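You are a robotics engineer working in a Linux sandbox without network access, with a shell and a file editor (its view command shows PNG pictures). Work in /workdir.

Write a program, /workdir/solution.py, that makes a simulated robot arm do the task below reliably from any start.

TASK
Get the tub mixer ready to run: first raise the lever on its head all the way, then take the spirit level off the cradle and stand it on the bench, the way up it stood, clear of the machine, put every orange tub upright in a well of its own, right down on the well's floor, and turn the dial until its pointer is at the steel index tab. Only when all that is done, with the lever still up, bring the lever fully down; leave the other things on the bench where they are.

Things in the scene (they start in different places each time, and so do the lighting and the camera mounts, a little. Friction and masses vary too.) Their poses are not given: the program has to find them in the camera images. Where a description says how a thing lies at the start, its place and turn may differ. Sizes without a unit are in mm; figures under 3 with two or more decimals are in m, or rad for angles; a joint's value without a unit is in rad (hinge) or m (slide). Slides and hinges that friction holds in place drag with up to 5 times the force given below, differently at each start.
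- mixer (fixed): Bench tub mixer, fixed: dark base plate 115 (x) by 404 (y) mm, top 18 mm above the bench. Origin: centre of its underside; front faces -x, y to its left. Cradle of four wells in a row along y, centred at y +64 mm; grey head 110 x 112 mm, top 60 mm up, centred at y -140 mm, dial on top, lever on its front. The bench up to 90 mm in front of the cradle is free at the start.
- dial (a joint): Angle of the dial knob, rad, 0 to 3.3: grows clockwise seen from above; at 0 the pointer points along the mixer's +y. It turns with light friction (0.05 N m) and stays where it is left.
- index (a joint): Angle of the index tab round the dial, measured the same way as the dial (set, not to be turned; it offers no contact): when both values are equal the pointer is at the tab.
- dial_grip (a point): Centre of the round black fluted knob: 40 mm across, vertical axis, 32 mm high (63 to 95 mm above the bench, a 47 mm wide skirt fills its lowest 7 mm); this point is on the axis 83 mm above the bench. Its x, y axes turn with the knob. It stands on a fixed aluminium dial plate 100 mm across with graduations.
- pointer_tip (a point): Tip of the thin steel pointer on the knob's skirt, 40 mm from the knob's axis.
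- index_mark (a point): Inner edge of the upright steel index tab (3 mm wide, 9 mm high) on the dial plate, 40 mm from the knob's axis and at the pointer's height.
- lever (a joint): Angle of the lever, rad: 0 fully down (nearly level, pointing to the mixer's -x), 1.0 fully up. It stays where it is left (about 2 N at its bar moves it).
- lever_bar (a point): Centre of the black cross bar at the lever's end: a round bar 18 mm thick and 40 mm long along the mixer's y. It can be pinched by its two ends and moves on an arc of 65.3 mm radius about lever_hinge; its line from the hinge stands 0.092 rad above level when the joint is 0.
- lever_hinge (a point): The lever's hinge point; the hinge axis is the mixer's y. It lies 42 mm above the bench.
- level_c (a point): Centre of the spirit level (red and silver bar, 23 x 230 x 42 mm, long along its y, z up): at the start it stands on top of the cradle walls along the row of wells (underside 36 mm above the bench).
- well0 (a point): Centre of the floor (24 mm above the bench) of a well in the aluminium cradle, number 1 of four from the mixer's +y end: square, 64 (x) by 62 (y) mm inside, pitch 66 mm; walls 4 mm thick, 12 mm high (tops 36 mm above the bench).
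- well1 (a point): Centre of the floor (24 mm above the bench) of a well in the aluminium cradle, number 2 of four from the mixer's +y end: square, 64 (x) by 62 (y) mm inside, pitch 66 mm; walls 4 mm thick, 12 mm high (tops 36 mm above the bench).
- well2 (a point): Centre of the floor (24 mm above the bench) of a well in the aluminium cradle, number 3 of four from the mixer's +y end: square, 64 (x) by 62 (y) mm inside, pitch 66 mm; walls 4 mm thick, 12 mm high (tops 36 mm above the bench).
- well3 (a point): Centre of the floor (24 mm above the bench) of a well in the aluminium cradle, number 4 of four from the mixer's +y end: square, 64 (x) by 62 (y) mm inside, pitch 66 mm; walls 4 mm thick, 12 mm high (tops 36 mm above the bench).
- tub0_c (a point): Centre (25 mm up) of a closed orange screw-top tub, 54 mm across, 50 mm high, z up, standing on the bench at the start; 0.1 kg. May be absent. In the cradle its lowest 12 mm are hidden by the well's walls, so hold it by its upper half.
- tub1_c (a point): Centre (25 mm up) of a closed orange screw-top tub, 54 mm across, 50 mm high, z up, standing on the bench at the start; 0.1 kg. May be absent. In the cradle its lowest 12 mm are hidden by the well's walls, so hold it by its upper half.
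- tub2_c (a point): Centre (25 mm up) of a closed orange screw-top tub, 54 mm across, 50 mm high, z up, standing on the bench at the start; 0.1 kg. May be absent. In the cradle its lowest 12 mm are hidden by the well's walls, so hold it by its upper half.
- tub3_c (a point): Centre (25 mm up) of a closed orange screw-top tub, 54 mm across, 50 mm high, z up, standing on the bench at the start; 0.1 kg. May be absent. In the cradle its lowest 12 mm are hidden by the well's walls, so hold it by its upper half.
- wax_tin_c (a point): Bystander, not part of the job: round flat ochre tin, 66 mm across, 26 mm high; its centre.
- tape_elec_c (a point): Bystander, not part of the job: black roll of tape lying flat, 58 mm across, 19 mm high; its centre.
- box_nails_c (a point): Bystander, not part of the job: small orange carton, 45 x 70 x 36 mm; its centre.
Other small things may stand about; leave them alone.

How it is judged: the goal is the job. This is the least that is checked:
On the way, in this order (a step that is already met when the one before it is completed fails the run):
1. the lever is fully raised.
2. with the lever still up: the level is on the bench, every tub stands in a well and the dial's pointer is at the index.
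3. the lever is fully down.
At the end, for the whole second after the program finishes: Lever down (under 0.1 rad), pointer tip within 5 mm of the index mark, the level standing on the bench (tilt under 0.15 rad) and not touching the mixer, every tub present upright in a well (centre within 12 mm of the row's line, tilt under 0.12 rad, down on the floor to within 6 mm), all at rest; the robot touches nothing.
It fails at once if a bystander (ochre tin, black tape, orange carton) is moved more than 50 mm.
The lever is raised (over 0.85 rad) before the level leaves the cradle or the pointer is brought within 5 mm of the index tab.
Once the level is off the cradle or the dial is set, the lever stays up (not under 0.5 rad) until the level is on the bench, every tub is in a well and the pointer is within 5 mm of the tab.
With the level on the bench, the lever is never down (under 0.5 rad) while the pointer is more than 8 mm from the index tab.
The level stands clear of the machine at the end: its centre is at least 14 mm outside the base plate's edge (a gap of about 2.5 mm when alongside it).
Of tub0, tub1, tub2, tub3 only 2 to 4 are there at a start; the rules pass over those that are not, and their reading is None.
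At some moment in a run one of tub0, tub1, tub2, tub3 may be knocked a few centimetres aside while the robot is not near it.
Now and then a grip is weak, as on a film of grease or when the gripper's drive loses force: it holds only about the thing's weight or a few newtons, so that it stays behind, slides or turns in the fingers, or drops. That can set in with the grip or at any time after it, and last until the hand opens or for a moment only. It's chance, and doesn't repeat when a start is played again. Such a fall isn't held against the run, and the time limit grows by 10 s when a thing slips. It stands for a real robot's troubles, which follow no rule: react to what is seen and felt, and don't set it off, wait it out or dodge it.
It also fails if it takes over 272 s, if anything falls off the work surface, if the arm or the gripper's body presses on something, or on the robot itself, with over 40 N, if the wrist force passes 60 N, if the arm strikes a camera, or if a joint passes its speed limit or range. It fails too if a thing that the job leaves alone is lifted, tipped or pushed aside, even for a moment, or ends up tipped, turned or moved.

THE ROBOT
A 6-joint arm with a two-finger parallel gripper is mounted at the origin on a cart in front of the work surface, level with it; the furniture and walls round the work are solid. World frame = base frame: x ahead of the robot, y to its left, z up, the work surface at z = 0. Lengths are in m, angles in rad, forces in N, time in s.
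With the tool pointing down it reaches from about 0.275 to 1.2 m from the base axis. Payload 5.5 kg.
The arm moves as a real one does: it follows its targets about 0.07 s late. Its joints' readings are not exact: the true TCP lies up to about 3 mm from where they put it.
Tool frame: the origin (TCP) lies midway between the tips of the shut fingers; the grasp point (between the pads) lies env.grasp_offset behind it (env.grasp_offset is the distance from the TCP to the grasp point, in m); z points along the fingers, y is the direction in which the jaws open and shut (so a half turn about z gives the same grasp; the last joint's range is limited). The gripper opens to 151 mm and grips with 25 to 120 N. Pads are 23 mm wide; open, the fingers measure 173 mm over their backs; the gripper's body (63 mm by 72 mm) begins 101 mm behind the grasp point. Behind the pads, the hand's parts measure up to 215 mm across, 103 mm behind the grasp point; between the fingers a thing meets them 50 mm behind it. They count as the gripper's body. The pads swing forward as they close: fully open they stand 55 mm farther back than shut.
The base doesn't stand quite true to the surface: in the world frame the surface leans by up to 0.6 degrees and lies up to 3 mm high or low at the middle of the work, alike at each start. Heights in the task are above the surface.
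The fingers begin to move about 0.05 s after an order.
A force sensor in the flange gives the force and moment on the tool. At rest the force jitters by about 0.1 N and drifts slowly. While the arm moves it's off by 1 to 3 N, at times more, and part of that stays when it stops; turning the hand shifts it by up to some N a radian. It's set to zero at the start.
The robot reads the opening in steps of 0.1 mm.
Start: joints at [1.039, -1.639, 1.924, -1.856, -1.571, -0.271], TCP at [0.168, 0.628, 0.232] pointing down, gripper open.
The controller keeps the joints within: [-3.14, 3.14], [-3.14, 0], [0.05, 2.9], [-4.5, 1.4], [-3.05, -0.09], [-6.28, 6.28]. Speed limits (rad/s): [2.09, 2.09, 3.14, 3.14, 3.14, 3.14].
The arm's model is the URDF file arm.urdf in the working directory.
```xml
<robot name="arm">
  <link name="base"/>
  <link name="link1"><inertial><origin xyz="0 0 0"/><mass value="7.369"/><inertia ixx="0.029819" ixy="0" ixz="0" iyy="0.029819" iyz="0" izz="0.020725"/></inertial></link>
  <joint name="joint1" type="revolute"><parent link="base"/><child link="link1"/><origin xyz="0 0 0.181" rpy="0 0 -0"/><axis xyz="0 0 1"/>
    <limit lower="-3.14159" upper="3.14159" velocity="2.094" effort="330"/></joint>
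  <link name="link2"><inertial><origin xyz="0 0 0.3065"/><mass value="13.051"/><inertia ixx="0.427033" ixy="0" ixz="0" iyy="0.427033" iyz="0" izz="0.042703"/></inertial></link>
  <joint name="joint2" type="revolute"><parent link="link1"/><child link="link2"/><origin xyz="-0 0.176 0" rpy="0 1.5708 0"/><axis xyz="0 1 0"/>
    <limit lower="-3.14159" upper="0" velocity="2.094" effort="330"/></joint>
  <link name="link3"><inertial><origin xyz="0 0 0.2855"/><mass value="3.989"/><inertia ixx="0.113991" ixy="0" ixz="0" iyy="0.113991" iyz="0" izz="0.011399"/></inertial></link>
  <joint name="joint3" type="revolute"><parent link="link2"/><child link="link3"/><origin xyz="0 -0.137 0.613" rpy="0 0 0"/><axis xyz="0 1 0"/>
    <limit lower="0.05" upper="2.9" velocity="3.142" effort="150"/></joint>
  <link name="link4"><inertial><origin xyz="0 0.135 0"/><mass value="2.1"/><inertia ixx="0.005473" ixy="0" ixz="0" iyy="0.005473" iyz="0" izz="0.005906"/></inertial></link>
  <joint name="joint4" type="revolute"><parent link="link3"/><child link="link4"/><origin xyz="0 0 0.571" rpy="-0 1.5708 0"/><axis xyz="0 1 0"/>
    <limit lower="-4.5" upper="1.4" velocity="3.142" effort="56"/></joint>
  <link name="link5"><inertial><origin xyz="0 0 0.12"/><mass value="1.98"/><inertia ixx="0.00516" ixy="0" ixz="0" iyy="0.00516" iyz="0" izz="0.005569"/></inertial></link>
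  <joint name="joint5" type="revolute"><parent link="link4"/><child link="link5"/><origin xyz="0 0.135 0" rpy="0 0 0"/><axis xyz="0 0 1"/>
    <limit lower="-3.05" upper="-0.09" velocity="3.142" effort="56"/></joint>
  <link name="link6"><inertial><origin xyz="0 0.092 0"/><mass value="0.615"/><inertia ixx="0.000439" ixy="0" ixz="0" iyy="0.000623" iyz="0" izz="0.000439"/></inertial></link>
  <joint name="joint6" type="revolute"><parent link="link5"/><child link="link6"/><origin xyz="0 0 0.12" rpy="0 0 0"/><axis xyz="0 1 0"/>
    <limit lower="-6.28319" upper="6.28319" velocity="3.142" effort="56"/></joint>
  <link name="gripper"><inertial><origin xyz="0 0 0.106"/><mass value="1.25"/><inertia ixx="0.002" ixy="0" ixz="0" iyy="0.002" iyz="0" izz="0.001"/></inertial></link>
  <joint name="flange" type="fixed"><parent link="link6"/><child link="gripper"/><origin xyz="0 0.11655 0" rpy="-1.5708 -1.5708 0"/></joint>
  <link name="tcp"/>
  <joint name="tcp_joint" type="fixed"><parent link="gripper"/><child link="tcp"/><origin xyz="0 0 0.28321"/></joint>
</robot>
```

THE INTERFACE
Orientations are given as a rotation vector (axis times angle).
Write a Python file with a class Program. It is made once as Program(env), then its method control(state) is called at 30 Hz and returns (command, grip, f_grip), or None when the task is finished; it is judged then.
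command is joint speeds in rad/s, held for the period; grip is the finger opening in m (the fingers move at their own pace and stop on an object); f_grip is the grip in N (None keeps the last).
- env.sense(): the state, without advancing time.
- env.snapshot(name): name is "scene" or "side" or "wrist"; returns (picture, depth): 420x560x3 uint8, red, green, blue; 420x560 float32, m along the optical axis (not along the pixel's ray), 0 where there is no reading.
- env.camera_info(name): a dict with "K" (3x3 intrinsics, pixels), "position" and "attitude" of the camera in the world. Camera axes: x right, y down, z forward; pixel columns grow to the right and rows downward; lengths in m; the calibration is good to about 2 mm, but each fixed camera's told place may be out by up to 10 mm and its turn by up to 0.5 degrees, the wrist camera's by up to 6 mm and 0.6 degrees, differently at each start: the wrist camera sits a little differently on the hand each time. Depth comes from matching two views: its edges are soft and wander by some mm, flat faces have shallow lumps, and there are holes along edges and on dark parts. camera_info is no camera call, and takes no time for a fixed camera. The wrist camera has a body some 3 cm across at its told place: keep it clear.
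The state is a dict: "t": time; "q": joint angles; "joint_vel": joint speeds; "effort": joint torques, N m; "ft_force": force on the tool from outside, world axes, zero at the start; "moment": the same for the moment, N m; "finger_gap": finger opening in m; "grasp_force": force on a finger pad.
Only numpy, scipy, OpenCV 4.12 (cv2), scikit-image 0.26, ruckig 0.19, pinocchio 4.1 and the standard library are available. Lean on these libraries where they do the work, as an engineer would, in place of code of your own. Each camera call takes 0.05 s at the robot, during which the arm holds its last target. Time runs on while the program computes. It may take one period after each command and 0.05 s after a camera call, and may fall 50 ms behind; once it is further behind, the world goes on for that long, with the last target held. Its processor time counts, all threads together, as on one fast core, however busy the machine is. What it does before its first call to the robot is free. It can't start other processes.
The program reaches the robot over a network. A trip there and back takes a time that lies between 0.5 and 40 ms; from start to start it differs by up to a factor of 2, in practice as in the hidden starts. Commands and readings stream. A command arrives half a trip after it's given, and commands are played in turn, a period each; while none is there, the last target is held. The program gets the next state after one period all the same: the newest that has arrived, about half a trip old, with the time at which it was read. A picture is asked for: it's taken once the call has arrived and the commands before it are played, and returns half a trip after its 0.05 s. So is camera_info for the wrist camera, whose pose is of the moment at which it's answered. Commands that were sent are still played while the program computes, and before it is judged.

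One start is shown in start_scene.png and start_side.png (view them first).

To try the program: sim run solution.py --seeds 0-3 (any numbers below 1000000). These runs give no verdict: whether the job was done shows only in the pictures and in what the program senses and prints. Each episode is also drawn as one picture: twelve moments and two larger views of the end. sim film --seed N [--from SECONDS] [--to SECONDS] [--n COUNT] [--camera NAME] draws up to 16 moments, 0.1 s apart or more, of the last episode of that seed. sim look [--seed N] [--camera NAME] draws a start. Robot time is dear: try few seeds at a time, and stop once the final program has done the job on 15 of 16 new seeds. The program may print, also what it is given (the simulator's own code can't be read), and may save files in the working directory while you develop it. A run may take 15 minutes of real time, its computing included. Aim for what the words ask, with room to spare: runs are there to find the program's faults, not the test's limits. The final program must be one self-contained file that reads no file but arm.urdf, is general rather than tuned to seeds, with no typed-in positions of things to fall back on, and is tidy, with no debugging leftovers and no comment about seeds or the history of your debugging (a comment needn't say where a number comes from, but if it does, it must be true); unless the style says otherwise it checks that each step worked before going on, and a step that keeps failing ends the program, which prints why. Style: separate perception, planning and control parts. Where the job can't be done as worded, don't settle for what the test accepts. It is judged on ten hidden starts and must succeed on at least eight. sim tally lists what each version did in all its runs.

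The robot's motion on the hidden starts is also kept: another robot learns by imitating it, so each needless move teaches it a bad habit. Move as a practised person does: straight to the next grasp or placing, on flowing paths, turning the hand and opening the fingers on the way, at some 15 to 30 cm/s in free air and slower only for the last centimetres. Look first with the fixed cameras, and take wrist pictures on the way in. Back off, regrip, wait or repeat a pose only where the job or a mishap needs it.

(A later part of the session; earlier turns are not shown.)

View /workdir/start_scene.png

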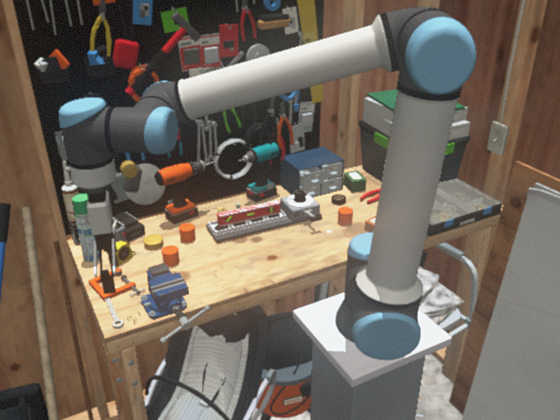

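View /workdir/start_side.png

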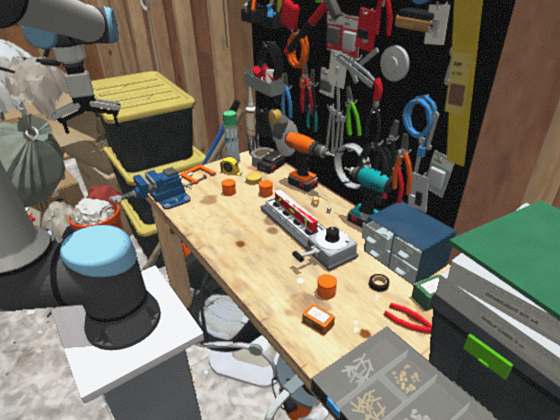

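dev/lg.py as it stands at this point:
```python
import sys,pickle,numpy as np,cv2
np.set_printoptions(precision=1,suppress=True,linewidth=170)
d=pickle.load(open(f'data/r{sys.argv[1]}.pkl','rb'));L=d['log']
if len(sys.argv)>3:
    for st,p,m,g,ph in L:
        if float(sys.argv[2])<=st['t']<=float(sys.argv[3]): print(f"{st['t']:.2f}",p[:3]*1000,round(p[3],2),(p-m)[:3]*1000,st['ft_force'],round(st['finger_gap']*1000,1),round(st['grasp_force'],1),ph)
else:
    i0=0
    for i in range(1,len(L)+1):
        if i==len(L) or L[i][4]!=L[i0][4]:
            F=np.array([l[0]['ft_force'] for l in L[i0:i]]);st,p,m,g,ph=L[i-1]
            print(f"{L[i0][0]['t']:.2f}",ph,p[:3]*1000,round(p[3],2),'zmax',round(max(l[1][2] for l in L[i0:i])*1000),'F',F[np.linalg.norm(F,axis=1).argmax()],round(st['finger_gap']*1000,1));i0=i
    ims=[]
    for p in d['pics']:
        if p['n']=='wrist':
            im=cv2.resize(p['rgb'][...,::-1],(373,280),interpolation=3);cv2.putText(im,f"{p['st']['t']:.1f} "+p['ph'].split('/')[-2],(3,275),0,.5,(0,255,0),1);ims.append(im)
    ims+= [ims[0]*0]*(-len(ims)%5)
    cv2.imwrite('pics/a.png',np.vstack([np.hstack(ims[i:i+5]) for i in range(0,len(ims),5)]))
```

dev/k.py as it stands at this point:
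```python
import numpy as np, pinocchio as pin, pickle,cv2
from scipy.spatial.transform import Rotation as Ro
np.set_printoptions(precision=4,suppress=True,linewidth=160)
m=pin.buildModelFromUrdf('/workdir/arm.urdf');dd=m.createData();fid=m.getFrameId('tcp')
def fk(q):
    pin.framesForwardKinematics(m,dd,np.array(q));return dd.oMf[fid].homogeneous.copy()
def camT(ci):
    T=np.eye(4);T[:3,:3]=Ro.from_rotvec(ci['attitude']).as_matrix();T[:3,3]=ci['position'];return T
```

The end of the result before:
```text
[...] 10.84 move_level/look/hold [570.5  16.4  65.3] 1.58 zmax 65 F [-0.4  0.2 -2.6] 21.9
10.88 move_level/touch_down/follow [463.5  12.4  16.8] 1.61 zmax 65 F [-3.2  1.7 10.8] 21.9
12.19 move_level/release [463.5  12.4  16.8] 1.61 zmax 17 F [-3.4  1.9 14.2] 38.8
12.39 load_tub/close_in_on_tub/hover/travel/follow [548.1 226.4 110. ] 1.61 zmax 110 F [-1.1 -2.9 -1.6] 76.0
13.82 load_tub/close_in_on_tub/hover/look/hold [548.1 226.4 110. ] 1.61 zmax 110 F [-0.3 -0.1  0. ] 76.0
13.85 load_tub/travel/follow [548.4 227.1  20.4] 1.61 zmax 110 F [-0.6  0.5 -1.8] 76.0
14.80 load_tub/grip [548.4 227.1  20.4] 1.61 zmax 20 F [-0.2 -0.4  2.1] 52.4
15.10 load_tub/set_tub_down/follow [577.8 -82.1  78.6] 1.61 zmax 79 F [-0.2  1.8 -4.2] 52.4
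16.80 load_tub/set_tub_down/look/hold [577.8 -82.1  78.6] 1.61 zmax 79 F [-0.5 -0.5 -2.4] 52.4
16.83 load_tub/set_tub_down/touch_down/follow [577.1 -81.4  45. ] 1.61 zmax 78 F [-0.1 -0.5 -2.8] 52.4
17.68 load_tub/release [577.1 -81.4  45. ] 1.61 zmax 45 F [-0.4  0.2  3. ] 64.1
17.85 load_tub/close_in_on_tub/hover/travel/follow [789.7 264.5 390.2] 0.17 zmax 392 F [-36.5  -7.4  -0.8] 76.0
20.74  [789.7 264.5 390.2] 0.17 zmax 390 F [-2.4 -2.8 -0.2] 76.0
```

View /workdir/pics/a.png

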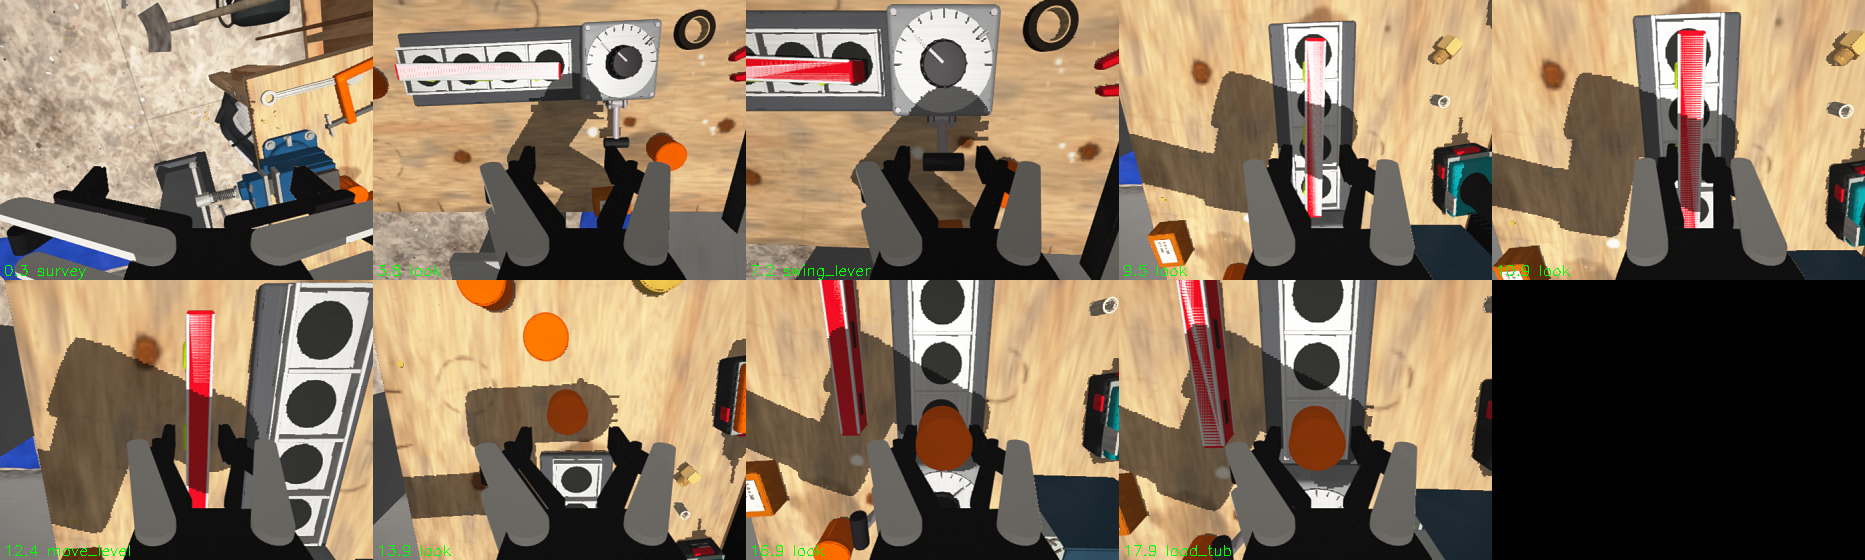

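```bash
cd /workdir; cat > dev/cl.py <<'E'
import sys,pickle,numpy as np,cv2
ims=[]
for s in sys.argv[1:]:
    c=pickle.load(open(f'data/r{s}.pkl','rb'))['clutter'][20:190,20:300]
    im=cv2.applyColorMap((np.sqrt(np.clip(c/0.3,0,1))*255).astype('u1'),cv2.COLORMAP_TURBO)[::-1,::-1]
    ims.append(cv2.resize(im,None,fx=3,fy=3,interpolation=0))
cv2.imwrite('pics/b.png',np.vstack([np.hstack(ims[i:i+2]) for i in range(0,len(ims),2)]))
E
python dev/cl.py 2 3 4 5 6 7; python dev/lg.py 5 | tail -22;  python dev/lg.py 6
```

View /workdir/pics/b.png

View /workdir/pics/a.png

```text
25.12 load_tub/set_tub_down/follow [559.2  88.9  78.4] 1.46 zmax 141 F [ 0.5 -0.2 -3.8] 52.5
27.48 load_tub/set_tub_down/look/hold [559.2  88.9  78.4] 1.46 zmax 78 F [ 0.2 -0.5 -1.7] 52.5
27.52 load_tub/set_tub_down/touch_down/follow [559.2  90.2  44.8] 1.46 zmax 78 F [-1.2 -0.2  9. ] 52.5
28.40 load_tub/release [559.2  90.2  44.8] 1.46 zmax 45 F [-1.1 -0.2 12.1] 64.2
28.57 set_dial/travel/follow [548.  -15.5  73.5] 2.19 zmax 121 F [-2.5 -3.8  1.3] 60.0
30.12 set_dial/grip [548.  -15.4  73.5] 2.19 zmax 74 F [ 7.9 15.4 13.7] 38.0
30.38 set_dial/follow [548.2 -14.8  73.9] -0.11 zmax 74 F [4.5 7.6 4.2] 38.0
32.52 set_dial/look/hold [548.2 -14.8  73.9] -0.11 zmax 74 F [3.5 3.2 4.8] 38.0
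32.55 set_dial/follow [548.3 -14.8  73.9] -0.03 zmax 74 F [3.8 3.3 4.4] 38.0
32.98 set_dial/look/hold [548.3 -14.8  73.9] -0.03 zmax 74 F [3.7 3.1 3.7] 38.0
33.01 set_dial/release [548.3 -14.8  73.9] -0.03 zmax 74 F [ 5.5  3.5 -5. ] 49.6
33.23 set_dial/travel/follow [548.  -15.5  73.5] -0.05 zmax 102 F [ 3.4 -1.7  3.2] 59.9
34.08 set_dial/grip [547.9 -15.4  73.7] -0.05 zmax 74 F [-5.  24.3 31.3] 38.3
34.35 set_dial/follow [547.9 -15.1  73.9] -0.11 zmax 74 F [-1.9 10.6 13.5] 38.1
34.68 set_dial/look/hold [547.9 -15.1  73.9] -0.11 zmax 74 F [1.8 7.3 5.6] 38.1
34.72 set_dial/release [547.9 -15.1  73.9] -0.11 zmax 74 F [2.  7.4 5.2] 49.7
34.93 swing_lever/travel/follow [457.6  -5.8  84.3] -0.11 zmax 84 F [ 6. -1.  0.] 70.0
35.86 swing_lever/grip [457.6  -5.7  84.5] -0.11 zmax 84 F [-7.5 16.1 21.9] 39.2
36.19 swing_lever/follow [422.6  -1.1  30.4] -0.11 zmax 84 F [-9.4  5.7 23.9] 39.1
37.29 swing_lever/release [422.6  -1.1  30.4] -0.11 zmax 30 F [-13.3   7.4  31.5] 61.5
37.52 follow [422.6  -1.1  90.4] -0.11 zmax 90 F [ 4.5 -0.6  1.4] 70.0
38.22  [422.6  -1.1  90.4] -0.11 zmax 90 F [ 2.7 -1.8  0.7] 70.0
0.00 inspect_mixer/hover/travel/follow [568.   49.9 190. ] -0.08 zmax 232 F [ 2.4 -6.1 -0. ] 70.0
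3.41 inspect_mixer/hover/look/hold [568.   49.9 190. ] -0.08 zmax 190 F [ 2.  -4.2 -0. ] 70.0
3.44 swing_lever/travel/follow [517.6 -34.8  32.2] -0.06 zmax 187 F [ 2.2 -5.  -1.4] 70.0
4.60 swing_lever/grip [517.6 -34.7  32.2] -0.06 zmax 32 F [-5.4 13.2 18.7] 39.1
4.93 swing_lever/follow [555.3 -35.6  85.8] -0.06 zmax 87 F [ 10.6   2.8 -13.6] 38.9
6.30 swing_lever/release [555.3 -35.6  85.8] -0.06 zmax 86 F [-14.9   1.3   4.1] 61.2
6.53 move_level/hover/travel/follow [662.2 163.9 125. ] 1.5 zmax 139 F [ 0.1 -6.1  1.4] 48.0
8.52 move_level/hover/look/hold [662.2 163.9 125. ] 1.5 zmax 125 F [-0.8  0.8  0.4] 48.0
8.55 move_level/travel/follow [663.6 166.7  53.2] 1.49 zmax 125 F [-1.  -0.5  2.7] 48.0
9.27 move_level/grip [663.6 166.7  53.2] 1.49 zmax 53 F [-0.4 -0.7  2.5] 21.8
9.57 move_level/follow [663.6 166.7  65.2] 1.49 zmax 65 F [-1.5  0.  -3.1] 21.5
9.90 move_level/look/hold [663.6 166.7  65.2] 1.49 zmax 65 F [-1.1  0.9 -1.8] 21.5
9.93 move_level/touch_down/follow [663.5 166.7  60. ] 1.49 zmax 65 F [-9.4 -0.3 53.7] 21.5
10.25 move_level/hover/travel/follow [663.5 166.7 125. ] 1.49 zmax 125 F [-12.1  -0.1  48.6] 48.0
10.98 move_level/hover/look/hold [663.5 166.7 125. ] 1.49 zmax 125 F [-1.6  0.1  0.2] 48.0
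11.02 move_level/travel/follow [663.5 167.5  52.8] 1.5 zmax 125 F [-1.4 -0.4  2.4] 48.0
11.74 move_level/grip [663.5 167.5  52.8] 1.5 zmax 53 F [ 0.4 -0.4  3.2] 21.8
12.04 move_level/follow [663.5 167.5  64.8] 1.5 zmax 65 F [-1.4  0.2 -3.7] 21.8
12.38 move_level/look/hold [663.5 167.5  64.8] 1.5 zmax 65 F [-0.8  0.  -1.3] 21.8
12.41 move_level/touch_down/follow [560.1 167.2  16.4] 1.51 zmax 66 F [-5.4 -0.8 11. ] 21.8
13.76 move_level/release [560.1 167.2  16.4] 1.51 zmax 16 F [-4.5 -0.3 13.9] 38.8
13.96 load_tub/close_in_on_tub/hover/travel/follow [536.3 334.8 109.8] 1.51 zmax 110 F [-1.1 -3.1  0.4] 76.0
15.18 load_tub/close_in_on_tub/hover/look/hold [536.3 334.8 109.8] 1.51 zmax 110 F [-1.   0.5  0.1] 76.0
15.21 load_tub/travel/follow [536.  336.5  20. ] 1.51 zmax 110 F [-1.7  0.7  1.8] 76.0
16.07 load_tub/grip [536.  336.5  20. ] 1.51 zmax 20 F [-0.9  0.1  2.8] 52.4
16.37 load_tub/set_tub_down/follow [657.2 194.3  78.5] 1.51 zmax 85 F [-2.2  2.7  1.1] 52.4
17.67 load_tub/set_tub_down/look/hold [657.2 194.3  78.5] 1.51 zmax 78 F [-1.   0.3 -1.5] 52.4
17.70 load_tub/set_tub_down/touch_down/follow [656.4 194.2  44.5] 1.51 zmax 78 F [-1.9  0.   8.8] 52.4
18.58 load_tub/release [656.4 194.2  44.5] 1.51 zmax 45 F [-2.9  0.3 12.5] 64.1
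18.75 load_tub/close_in_on_tub/hover/travel/follow [475.8 395.7 109.6] 1.51 zmax 110 F [-2.3  1.5  0.2] 76.0
20.43 load_tub/close_in_on_tub/hover/look/hold [475.8 395.7 109.6] 1.51 zmax 110 F [-1.4  0.8  0.5] 76.0
20.47 load_tub/travel/follow [476.6 396.5  20. ] 1.51 zmax 109 F [-1.6 -0.1  3.3] 76.0
21.32 load_tub/grip [476.6 396.5  20. ] 1.51 zmax 20 F [-0.6  0.4  3. ] 52.4
21.62 load_tub/set_tub_down/follow [661.2 260.2  78.3] 1.51 zmax 78 F [-2.8  2.9 -1.7] 52.4
23.02 load_tub/set_tub_down/look/hold [661.2 260.2  78.3] 1.51 zmax 78 F [-0.9 -0.3 -1.1] 52.4
23.06 load_tub/set_tub_down/touch_down/follow [660.3 260.   44.8] 1.51 zmax 78 F [-2.6 -0.   8.2] 52.4
23.96 load_tub/release [660.3 260.   44.8] 1.51 zmax 45 F [-2.5  0.   9.6] 64.1
24.12 load_tub/close_in_on_tub/hover/travel/follow [ 606.5 -233.1  110. ] 2.21 zmax 118 F [-4.7 -1.7  0.2] 76.0
26.68 load_tub/close_in_on_tub/hover/look/hold [ 606.5 -233.1  110. ] 2.21 zmax 110 F [-3.7 -0.3  0.1] 76.0
26.71 load_tub/travel/follow [ 603.7 -250.6   20.3] 2.51 zmax 110 F [-5.3 -1.7  2. ] 76.0
27.69 load_tub/grip [ 603.7 -250.6   20.3] 2.51 zmax 20 F [-5.3 -1.3  1. ] 52.4
27.99 load_tub/set_tub_down/follow [ 604.3 -246.3   73.8] 2.47 zmax 74 F [-4.5 -0.9  2.6] 50.5
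28.39 load_tub/set_tub_down/follow/brake [ 604.9 -242.8   91.2] 2.45 zmax 91 F [-4.2 -2.3 -1.6] 16.7
28.52 load_tub/release [ 604.9 -242.8   91.2] 2.45 zmax 91 F [-5.  -0.2  3.6] 65.3
29.02 load_tub/close_in_on_tub/hover/travel/follow [ 604.9 -242.8  110. ] 0.71 zmax 110 F [-4.3 -1.  -0.9] 76.0
30.52 load_tub/close_in_on_tub/hover/look/hold [ 604.9 -242.8  110. ] 0.71 zmax 110 F [ 1.  -1.3  0.2] 76.0
30.56 load_tub/travel/follow [ 604.7 -249.6   20.2] 0.71 zmax 110 F [ 2.6 -3.1 -1.8] 76.0
31.42 load_tub/grip [ 604.7 -249.6   20.2] 0.71 zmax 20 F [ 2.3 -1.8  0.4] 52.4
31.72 load_tub/set_tub_down/follow [649.1  62.6  78.4] 1.51 zmax 133 F [ 1.  -3.8  2.7] 52.4
33.78 load_tub/set_tub_down/look/hold [649.1  62.6  78.4] 1.51 zmax 78 F [-1.   0.7 -0.7] 52.4
33.82 load_tub/set_tub_down/touch_down/follow [648.3  63.4  44.6] 1.51 zmax 78 F [-1.6  0.1  4.2] 52.4
34.70 load_tub/release [648.3  63.4  44.6] 1.51 zmax 45 F [-2.4  1.1 11.2] 64.1
34.87 set_dial/travel/follow [642.7 -42.2  73.5] 2.45 zmax 121 F [-5.  -2.3  1.7] 60.0
36.52 set_dial/grip [642.7 -42.1  73.5] 2.45 zmax 74 F [ 2.4 19.5 16.8] 37.9
36.78 set_dial/follow [643.  -41.6  73.9] -0.06 zmax 74 F [-0.7  9.   5.7] 37.9
39.08 set_dial/look/hold [643.  -41.6  73.9] -0.06 zmax 74 F [0.4 1.1 4.6] 37.9
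39.12 set_dial/release [643.  -41.6  73.9] -0.06 zmax 74 F [ 3.4  0.5 -5.3] 49.5
39.34 swing_lever/travel/follow [551.7 -36.6  84.2] -0.06 zmax 84 F [ 4.4 -3.9 -0.1] 70.0
40.27 swing_lever/grip [551.6 -36.5  84.3] -0.06 zmax 84 F [-10.3  13.4  23.4] 39.1
40.60 swing_lever/follow [516.5 -33.4  30. ] -0.06 zmax 84 F [-11.8   3.3  26.2] 39.1
41.73 swing_lever/release [516.5 -33.4  30. ] -0.06 zmax 30 F [-15.2   4.4  33.1] 61.4
41.97 follow [516.5 -33.4  90. ] -0.06 zmax 90 F [ 2.  -3.7 -2.9] 70.0
42.65  [516.5 -33.4  90. ] -0.06 zmax 90 F [ 2.4 -4.4  0.9] 70.0
```

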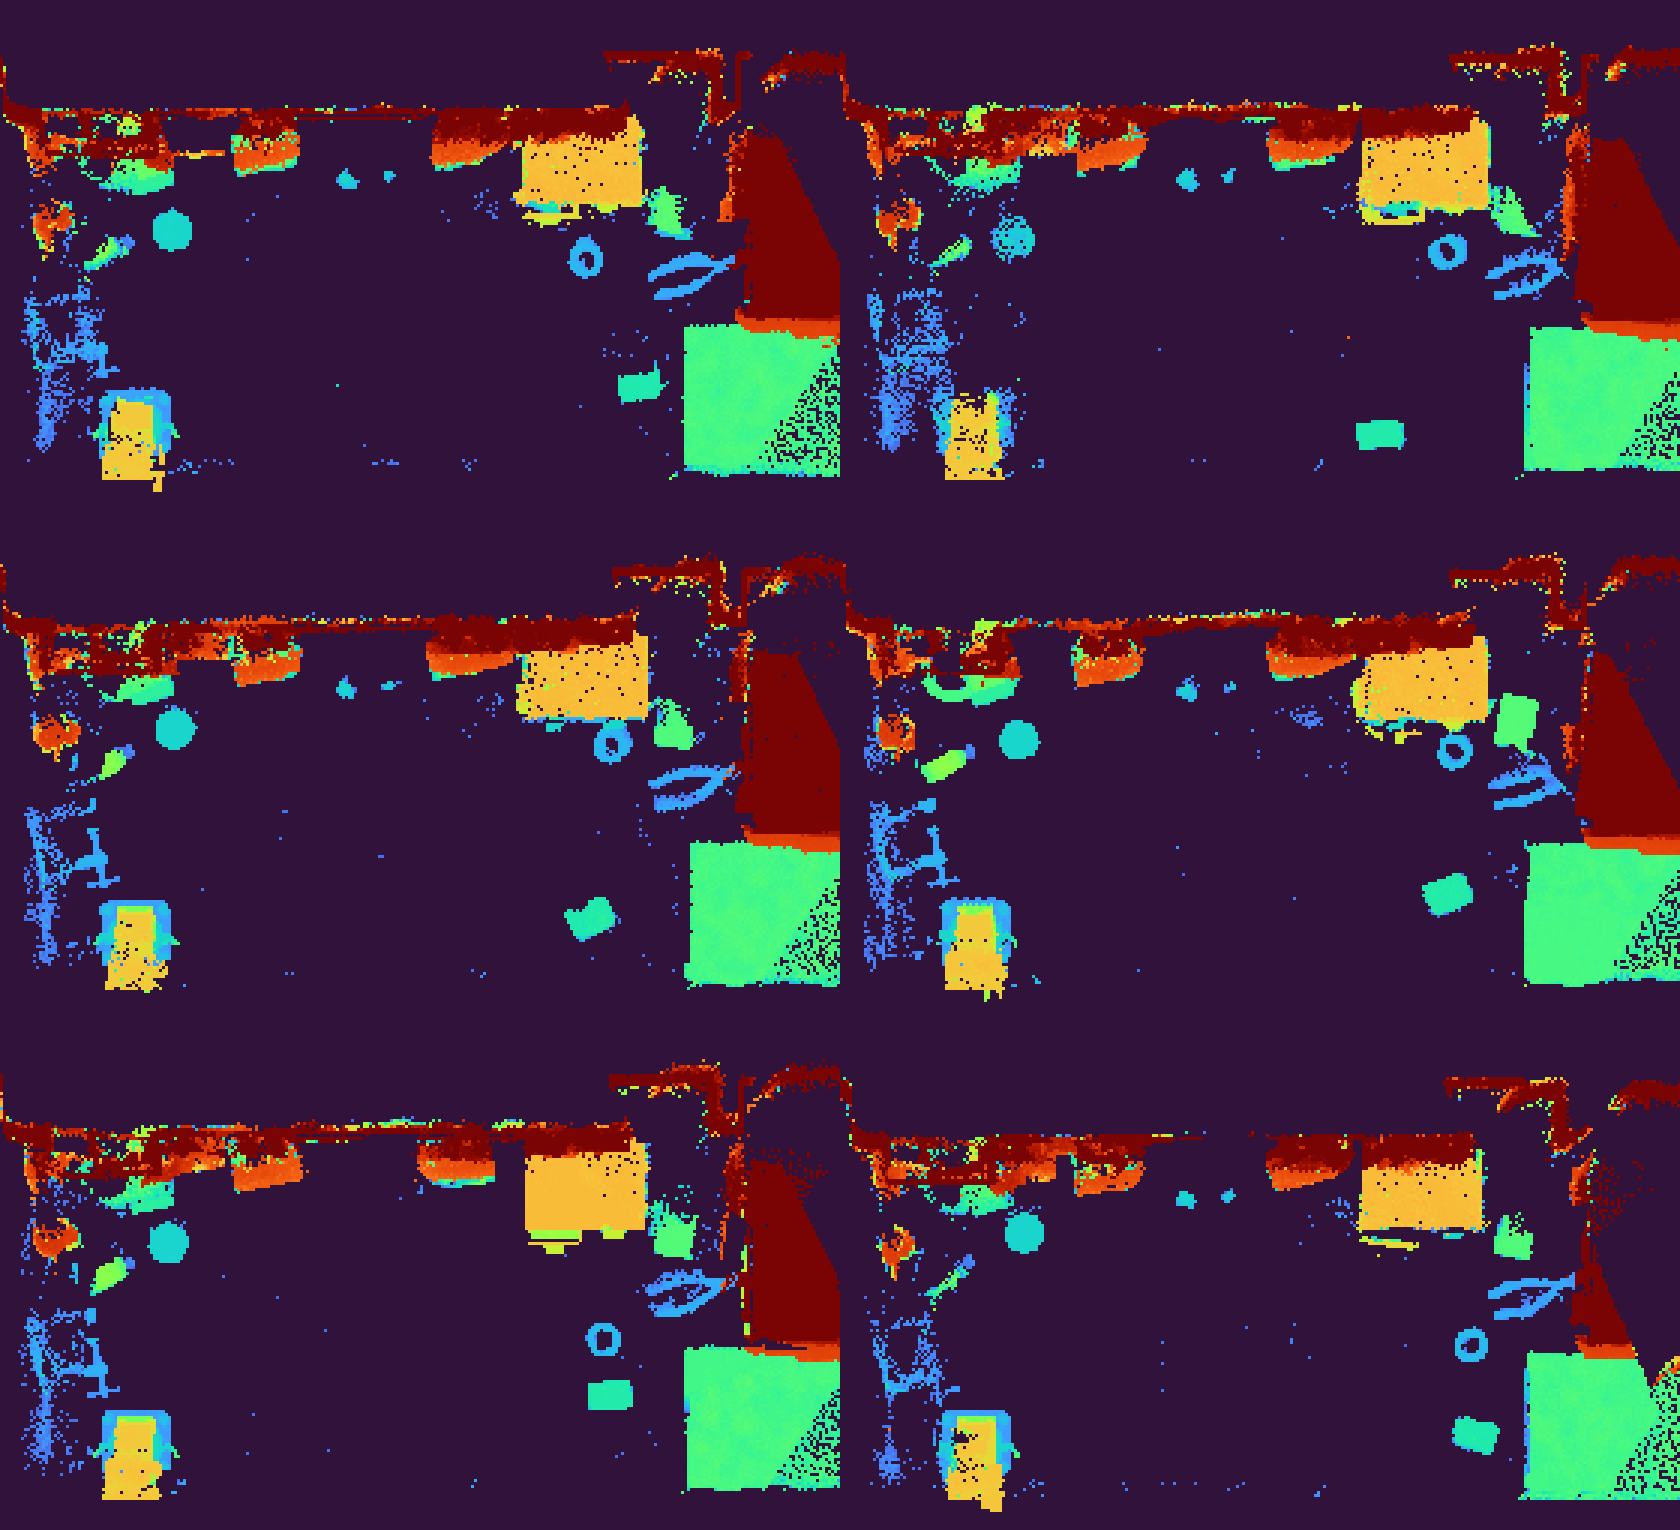

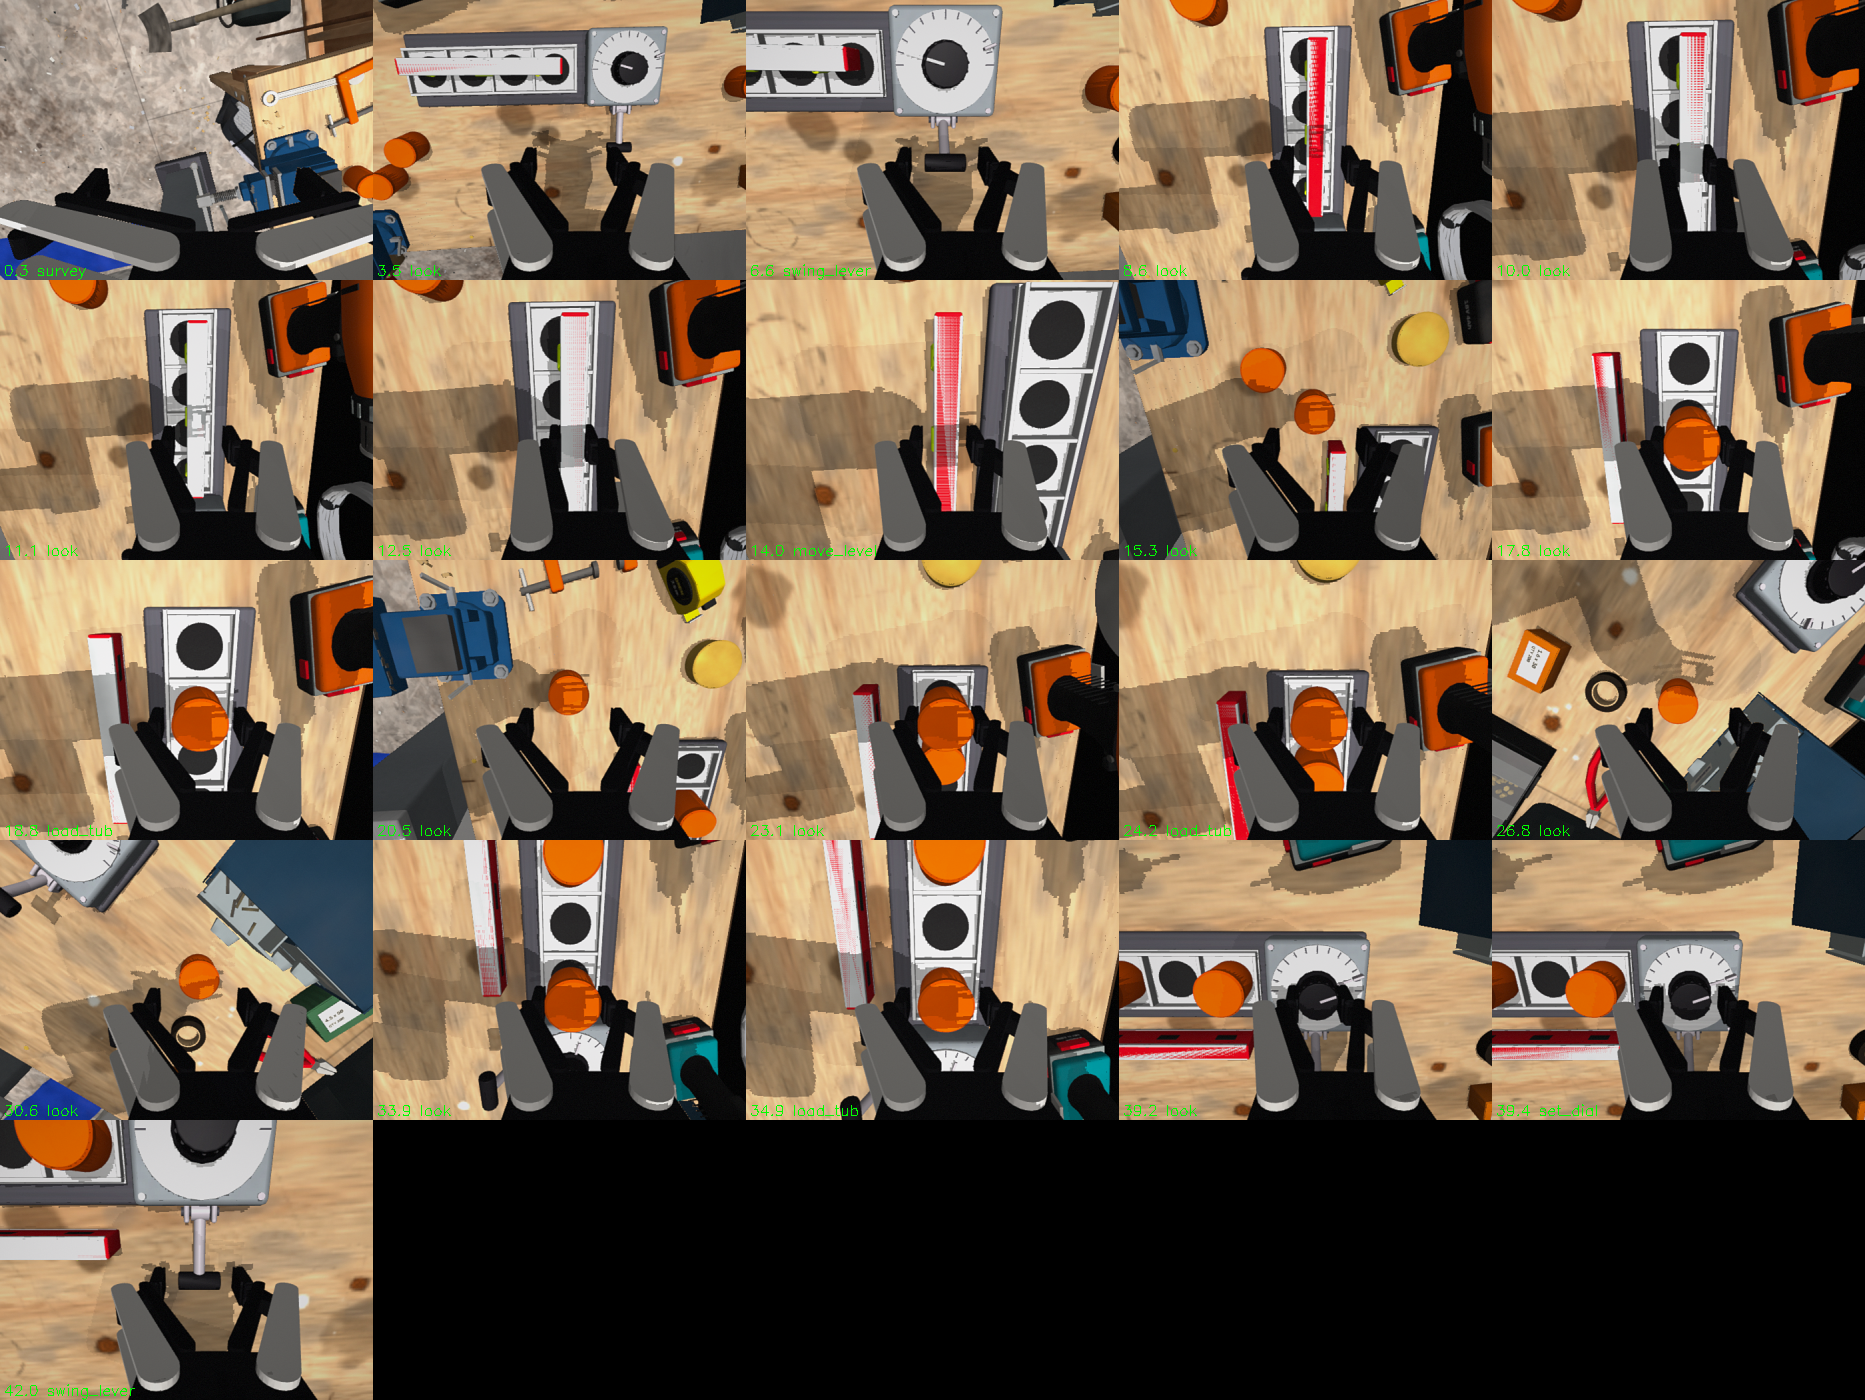

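```bash
cd /workdir; python dev/lg.py 6 9.4 10.4 | cut -c1-120; echo; python dev/lg.py 6 27.8 28.6 | cut -c1-120
cat > dev/off.py <<'E'
import sys,pickle,time,glob
exec(open('/workdir/src/1_head.py').read()+open('/workdir/src/2_perception.py').read()+open('/workdir/src/3_planning.py').read())
sys.path.insert(0,'/workdir/dev')
from k import fk
def load(s): return pickle.load(open(f'/workdir/data/r{s}.pkl','rb'))
def wview(d,p,est=None):
    C=Calibration(d['told'],Frame(0,0,0));C._adopt(d['est'] if est is None else est)
    return C.place(View(p['rgb'],p['d'],d['K'],fk(p['q']),p['st']['finger_gap'])),C.mixer
E
cat > dev/t9.py <<'E'
from off import *
ims=[]
for s in (0,2,4,5,6,7,8):
    d=load(s)
    for p in d['pics']:
        if p['n']=='wrist' and any(k in p['ph'] for k in('dial','inspect','lever')):
            v,m=wview(d,p);a=read_pointer(v,m);i=read_index(v,m);print(s,p['ph'],a and round(a,3),i and round(i,3),read_lever(v,m))
            if 'dial' in p['ph']:
                (c,r),_=v.project(m.world([0,HEAD_Y,KNOB_TOP]));c=int(c);r=int(r)
                ims.append(cv2.resize(p['rgb'][r-90:r+50,c-70:c+70,::-1],None,fx=2.2,fy=2.2,interpolation=2))
ims+= [ims[0]*0]*(-len(ims)%6)
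cv2.imwrite('pics/a.png',np.vstack([np.hstack(ims[i:i+6]) for i in range(0,len(ims),6)]))
E
python dev/t9.py
```

View /workdir/pics/a.png

```text
9.40 [663.6 166.7  53.2] 1.49 [0.1 0.  0.2] [-0.5 -0.8  0.2] 36.4 0.0 move_level/grip
9.43 [663.6 166.7  53.2] 1.49 [ 0.1 -0.   0.1] [-0.8 -0.6  0.3] 31.0 0.0 move_level/grip
9.47 [663.6 166.7  53.2] 1.49 [ 0.  -0.   0.1] [-0.6 -0.8  0.2] 25.8 0.0 move_level/grip
9.50 [663.6 166.7  53.2] 1.49 [-0.1  0.  -0.1] [ 0.2 -1.1  0.9] 21.8 26.7 move_level/grip
9.53 [663.6 166.7  53.2] 1.49 [-0.2 -0.  -0.2] [-0.4 -0.7  2.5] 21.8 27.6 move_level/grip
9.57 [663.6 166.7  53.4] 1.49 [-0.2  0.   0.1] [-0.1 -0.3  1.7] 21.8 27.5 move_level/follow
9.60 [663.6 166.7  53.9] 1.49 [-0.2  0.   0.6] [ 0.1 -0.6  1.4] 21.8 27.5 move_level/follow
9.63 [663.6 166.7  55.1] 1.49 [-0.1  0.   1.7] [-0.1 -0.5 -1.4] 21.8 27.1 move_level/follow
9.67 [663.6 166.7  57. ] 1.49 [0.1 0.  3.5] [-0.4 -0.6 -3.3] 21.8 27.0 move_level/follow
9.70 [663.6 166.7  59.3] 1.49 [0.3 0.  5.3] [-0.6 -0.2 -2.8] 21.8 26.7 move_level/follow
9.73 [663.6 166.7  61.5] 1.49 [0.4 0.  6.4] [-1.5  0.  -3.1] 21.8 25.9 move_level/follow
9.77 [663.6 166.7  63.4] 1.49 [0.4 0.  6.5] [-0.8 -0.3 -2.6] 21.7 25.9 move_level/follow
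9.80 [663.6 166.7  64.5] 1.49 [0.4 0.  5.4] [-1.1  0.1 -1.5] 21.6 25.9 move_level/follow
9.83 [663.6 166.7  65. ] 1.49 [0.3 0.  3.8] [-1.4  0.2 -2.5] 21.5 27.2 move_level/follow
9.87 [663.6 166.7  65.2] 1.49 [ 0.2 -0.   2.2] [-1.3  0.6 -2.2] 21.5 27.2 move_level/follow
9.90 [663.6 166.7  65.2] 1.49 [ 0. -0.  1.] [-1.1  0.9 -1.8] 21.5 27.2 move_level/look/hold
9.93 [663.6 166.7  64.9] 1.49 [-0.  -0.   0.1] [-1.4  0.5 -2.2] 21.5 27.2 move_level/touch_down/follow
10.02 [663.6 166.7  64.4] 1.49 [ 0.1 -0.  -0.7] [-1.   0.7 -3. ] 21.5 27.2 move_level/touch_down/follow
10.05 [663.6 166.7  63.4] 1.49 [ 0.2 -0.  -1.5] [-1.   0.7 -2.6] 21.5 27.2 move_level/touch_down/follow
10.08 [663.6 166.7  61.9] 1.49 [ 0.2 -0.  -2.7] [-1.3  0.8 -2. ] 21.5 27.2 move_level/touch_down/follow
10.12 [663.6 166.7  60.2] 1.49 [ 0.1 -0.  -3.9] [-1.3  0.6 -1.7] 21.5 27.2 move_level/touch_down/follow
10.15 [663.6 166.7  58.4] 1.49 [ 0.1 -0.  -4.7] [-0.8  0.4 -1.3] 21.5 27.2 move_level/touch_down/follow
10.18 [663.6 166.7  56.9] 1.49 [ 0.  -0.  -4.8] [-0.9  0.2 -1.6] 21.5 27.2 move_level/touch_down/follow
10.22 [663.5 166.7  60. ] 1.49 [0. 0. 0.] [-9.4 -0.3 53.7] 21.5 35.9 move_level/touch_down/follow
10.25 [663.5 166.7  60.2] 1.49 [-1.2  0.   0.5] [-12.1  -0.1  48.6] 21.5 33.8 move_level/hover/travel/follow
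10.28 [665.  166.7  60.2] 1.49 [0. 0. 0.] [1.7 0.6 4.2] 21.5 28.1 move_level/hover/travel/follow
10.32 [665.  166.7  60.4] 1.49 [ 0.6 -0.   0.1] [-2.7 -0.1 -1.8] 23.0 2.6 move_level/hover/travel/follow
10.35 [665.  166.7  60.9] 1.49 [ 0.7 -0.   0.6] [-1.8  0.6 -0.2] 27.8 0.0 move_level/hover/travel/follow
10.38 [665.  166.7  62.1] 1.49 [ 0.2 -0.   1.6] [-1.1 -0.1 -0.4] 33.2 0.0 move_level/hover/travel/follow

27.82 [ 603.7 -250.6   20.3] 2.51 [ 0.1 -0.   0.1] [-4.9 -0.9  0.1] 64.4 0.0 load_tub/grip
27.86 [ 603.7 -250.6   20.3] 2.51 [ 0.  -0.   0.1] [-4.9 -0.7 -0.2] 59.0 0.0 load_tub/grip
27.89 [ 603.7 -250.6   20.3] 2.51 [ 0. -0.  0.] [-5.3 -1.3  1. ] 53.7 0.6 load_tub/grip
27.93 [ 603.7 -250.6   20.3] 2.51 [-0.3  0.2 -0.3] [-3.7 -1.7  0.4] 52.4 27.5 load_tub/grip
27.96 [ 603.7 -250.6   20.3] 2.51 [-0.2  0.2 -0.3] [-4.3 -1.2  2.8] 52.4 27.8 load_tub/grip
27.99 [ 603.7 -250.6   20.5] 2.51 [-0.2  0.2 -0. ] [-4.5 -0.9  2.6] 52.4 27.8 load_tub/set_tub_down/follow
28.02 [ 603.7 -250.6   21. ] 2.51 [-0.2  0.2  0.5] [-3.9 -1.1  2.2] 52.4 27.8 load_tub/set_tub_down/follow
28.06 [ 603.7 -250.6   22.2] 2.51 [-0.2  0.1  1.6] [-4.4 -1.1 -0.1] 52.4 27.7 load_tub/set_tub_down/follow
28.09 [ 603.7 -250.6   24.2] 2.51 [-0.   0.   3.4] [-4.8 -0.5 -0.3] 52.4 27.5 load_tub/set_tub_down/follow
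28.12 [ 603.7 -250.6   27. ] 2.51 [ 0.1 -0.1  5.8] [-4.8 -1.1 -1.8] 52.4 27.4 load_tub/set_tub_down/follow
28.16 [ 603.7 -250.6   31. ] 2.51 [ 0.2 -0.1  8.6] [-4.5 -0.8 -1.6] 52.9 13.7 load_tub/set_tub_down/follow
28.19 [ 603.7 -250.5   36. ] 2.51 [ 0.4 -0.1 11.6] [-4.2 -1.  -1.8] 53.3 4.9 load_tub/set_tub_down/follow
28.23 [ 603.8 -250.3   41.9] 2.51 [ 0.5 -0.1 14.6] [-3.9 -0.7 -2.5] 53.4 3.7 load_tub/set_tub_down/follow
28.26 [ 603.8 -249.9   48.8] 2.5 [ 0.5  0.2 17.5] [-3.9 -0.  -2.6] 53.4 2.9 load_tub/set_tub_down/follow
28.29 [ 603.9 -249.2   56.6] 2.49 [ 0.6  0.8 20.3] [-3.6 -1.  -1.8] 53.4 2.3 load_tub/set_tub_down/follow
28.32 [ 604.1 -248.1   65. ] 2.48 [ 0.8  1.8 22.7] [-3.2 -1.9 -1.8] 53.4 1.2 load_tub/set_tub_down/follow
28.36 [ 604.3 -246.3   73.8] 2.47 [ 0.9  3.1 24.5] [-3.4 -2.3 -1.5] 50.5 0.0 load_tub/set_tub_down/follow
28.39 [ 604.5 -244.9   80.7] 2.46 [ 0.9  3.8 23.6] [-4.2 -2.3 -1.6] 42.2 0.0 load_tub/set_tub_down/follow/brake
28.43 [ 604.7 -243.9   86. ] 2.46 [ 0.8  3.7 20.5] [-4.2 -0.2  0.2] 33.8 0.0 load_tub/set_tub_down/follow/brake
28.46 [ 604.8 -243.2   89.5] 2.45 [ 0.5  3.1 15.8] [-3.8 -0.   2.2] 25.3 0.0 load_tub/set_tub_down/follow/brake
28.49 [ 604.9 -242.8   91.2] 2.45 [ 0.   2.4 10.5] [-3.7  0.3  2.9] 16.7 0.0 load_tub/set_tub_down/follow/brake
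28.52 [ 604.9 -242.8   91.2] 2.45 [-0.4  1.5  5.1] [-5.  -0.2  3.6] 8.0 0.0 load_tub/release
28.56 [ 604.9 -242.8   91.2] 2.45 [-0.6  0.9  1.5] [-4.5  0.   3.3] 1.1 0.0 load_tub/release
28.59 [ 604.9 -242.8   91.2] 2.45 [-0.7  0.6 -0.3] [-3.8 -0.9  2.3] 1.9 0.0 load_tub/release
0 inspect_mixer/hover/look/wrist_view 0.516 2.194 0.0200000000000001
0 swing_lever/wrist_view 0.516 2.171 0.970000000000001
0 set_dial/look/wrist_view 1.605 None None
0 set_dial/wrist_view 2.197 None None
0 swing_lever/wrist_view None None -0.009999999999999926
2 inspect_mixer/hover/look/wrist_view 0.803 2.494 0.035000000000000114
2 swing_lever/wrist_view 0.807 2.481 0.9950000000000011
2 set_dial/look/wrist_view 2.493 None None
2 set_dial/wrist_view 2.496 None None
2 swing_lever/wrist_view None None -0.009999999999999926
4 inspect_mixer/hover/look/wrist_view 0.629 2.666 8.326672684688674e-17
4 swing_lever/wrist_view 0.633 2.656 0.9850000000000009
4 set_dial/look/wrist_view 2.667 None None
4 set_dial/wrist_view 2.666 None None
4 swing_lever/wrist_view None None -0.01499999999999993
5 inspect_mixer/hover/look/wrist_view 0.401 2.699 8.326672684688674e-17
5 swing_lever/wrist_view 0.4 2.692 0.990000000000001
5 set_dial/look/wrist_view 2.772 None None
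5 set_dial/look/wrist_view 2.768 None None
5 set_dial/wrist_view 2.639 None None
5 set_dial/look/wrist_view None None None
5 set_dial/wrist_view 2.701 None None
5 swing_lever/wrist_view None None -0.01499999999999993
6 inspect_mixer/hover/look/wrist_view 0.288 2.798 -0.01499999999999993
6 swing_lever/wrist_view 0.283 2.771 0.9850000000000009
6 set_dial/look/wrist_view 2.793 None None
6 set_dial/wrist_view 2.792 None None
6 swing_lever/wrist_view None None -0.019999999999999934
7 inspect_mixer/hover/look/wrist_view 0.24 2.777 0.0200000000000001
7 swing_lever/wrist_view 0.236 2.776 0.9950000000000011
7 set_dial/look/wrist_view 2.776 None None
7 set_dial/wrist_view 2.778 None None
7 swing_lever/wrist_view None None -0.004999999999999921
8 inspect_mixer/hover/look/wrist_view 0.869 2.61 0.05000000000000013
8 swing_lever/wrist_view 0.864 2.6 0.9950000000000011
8 set_dial/look/wrist_view 2.601 None None
8 set_dial/wrist_view 2.593 None None
8 swing_lever/wrist_view None None -0.004999999999999921
```

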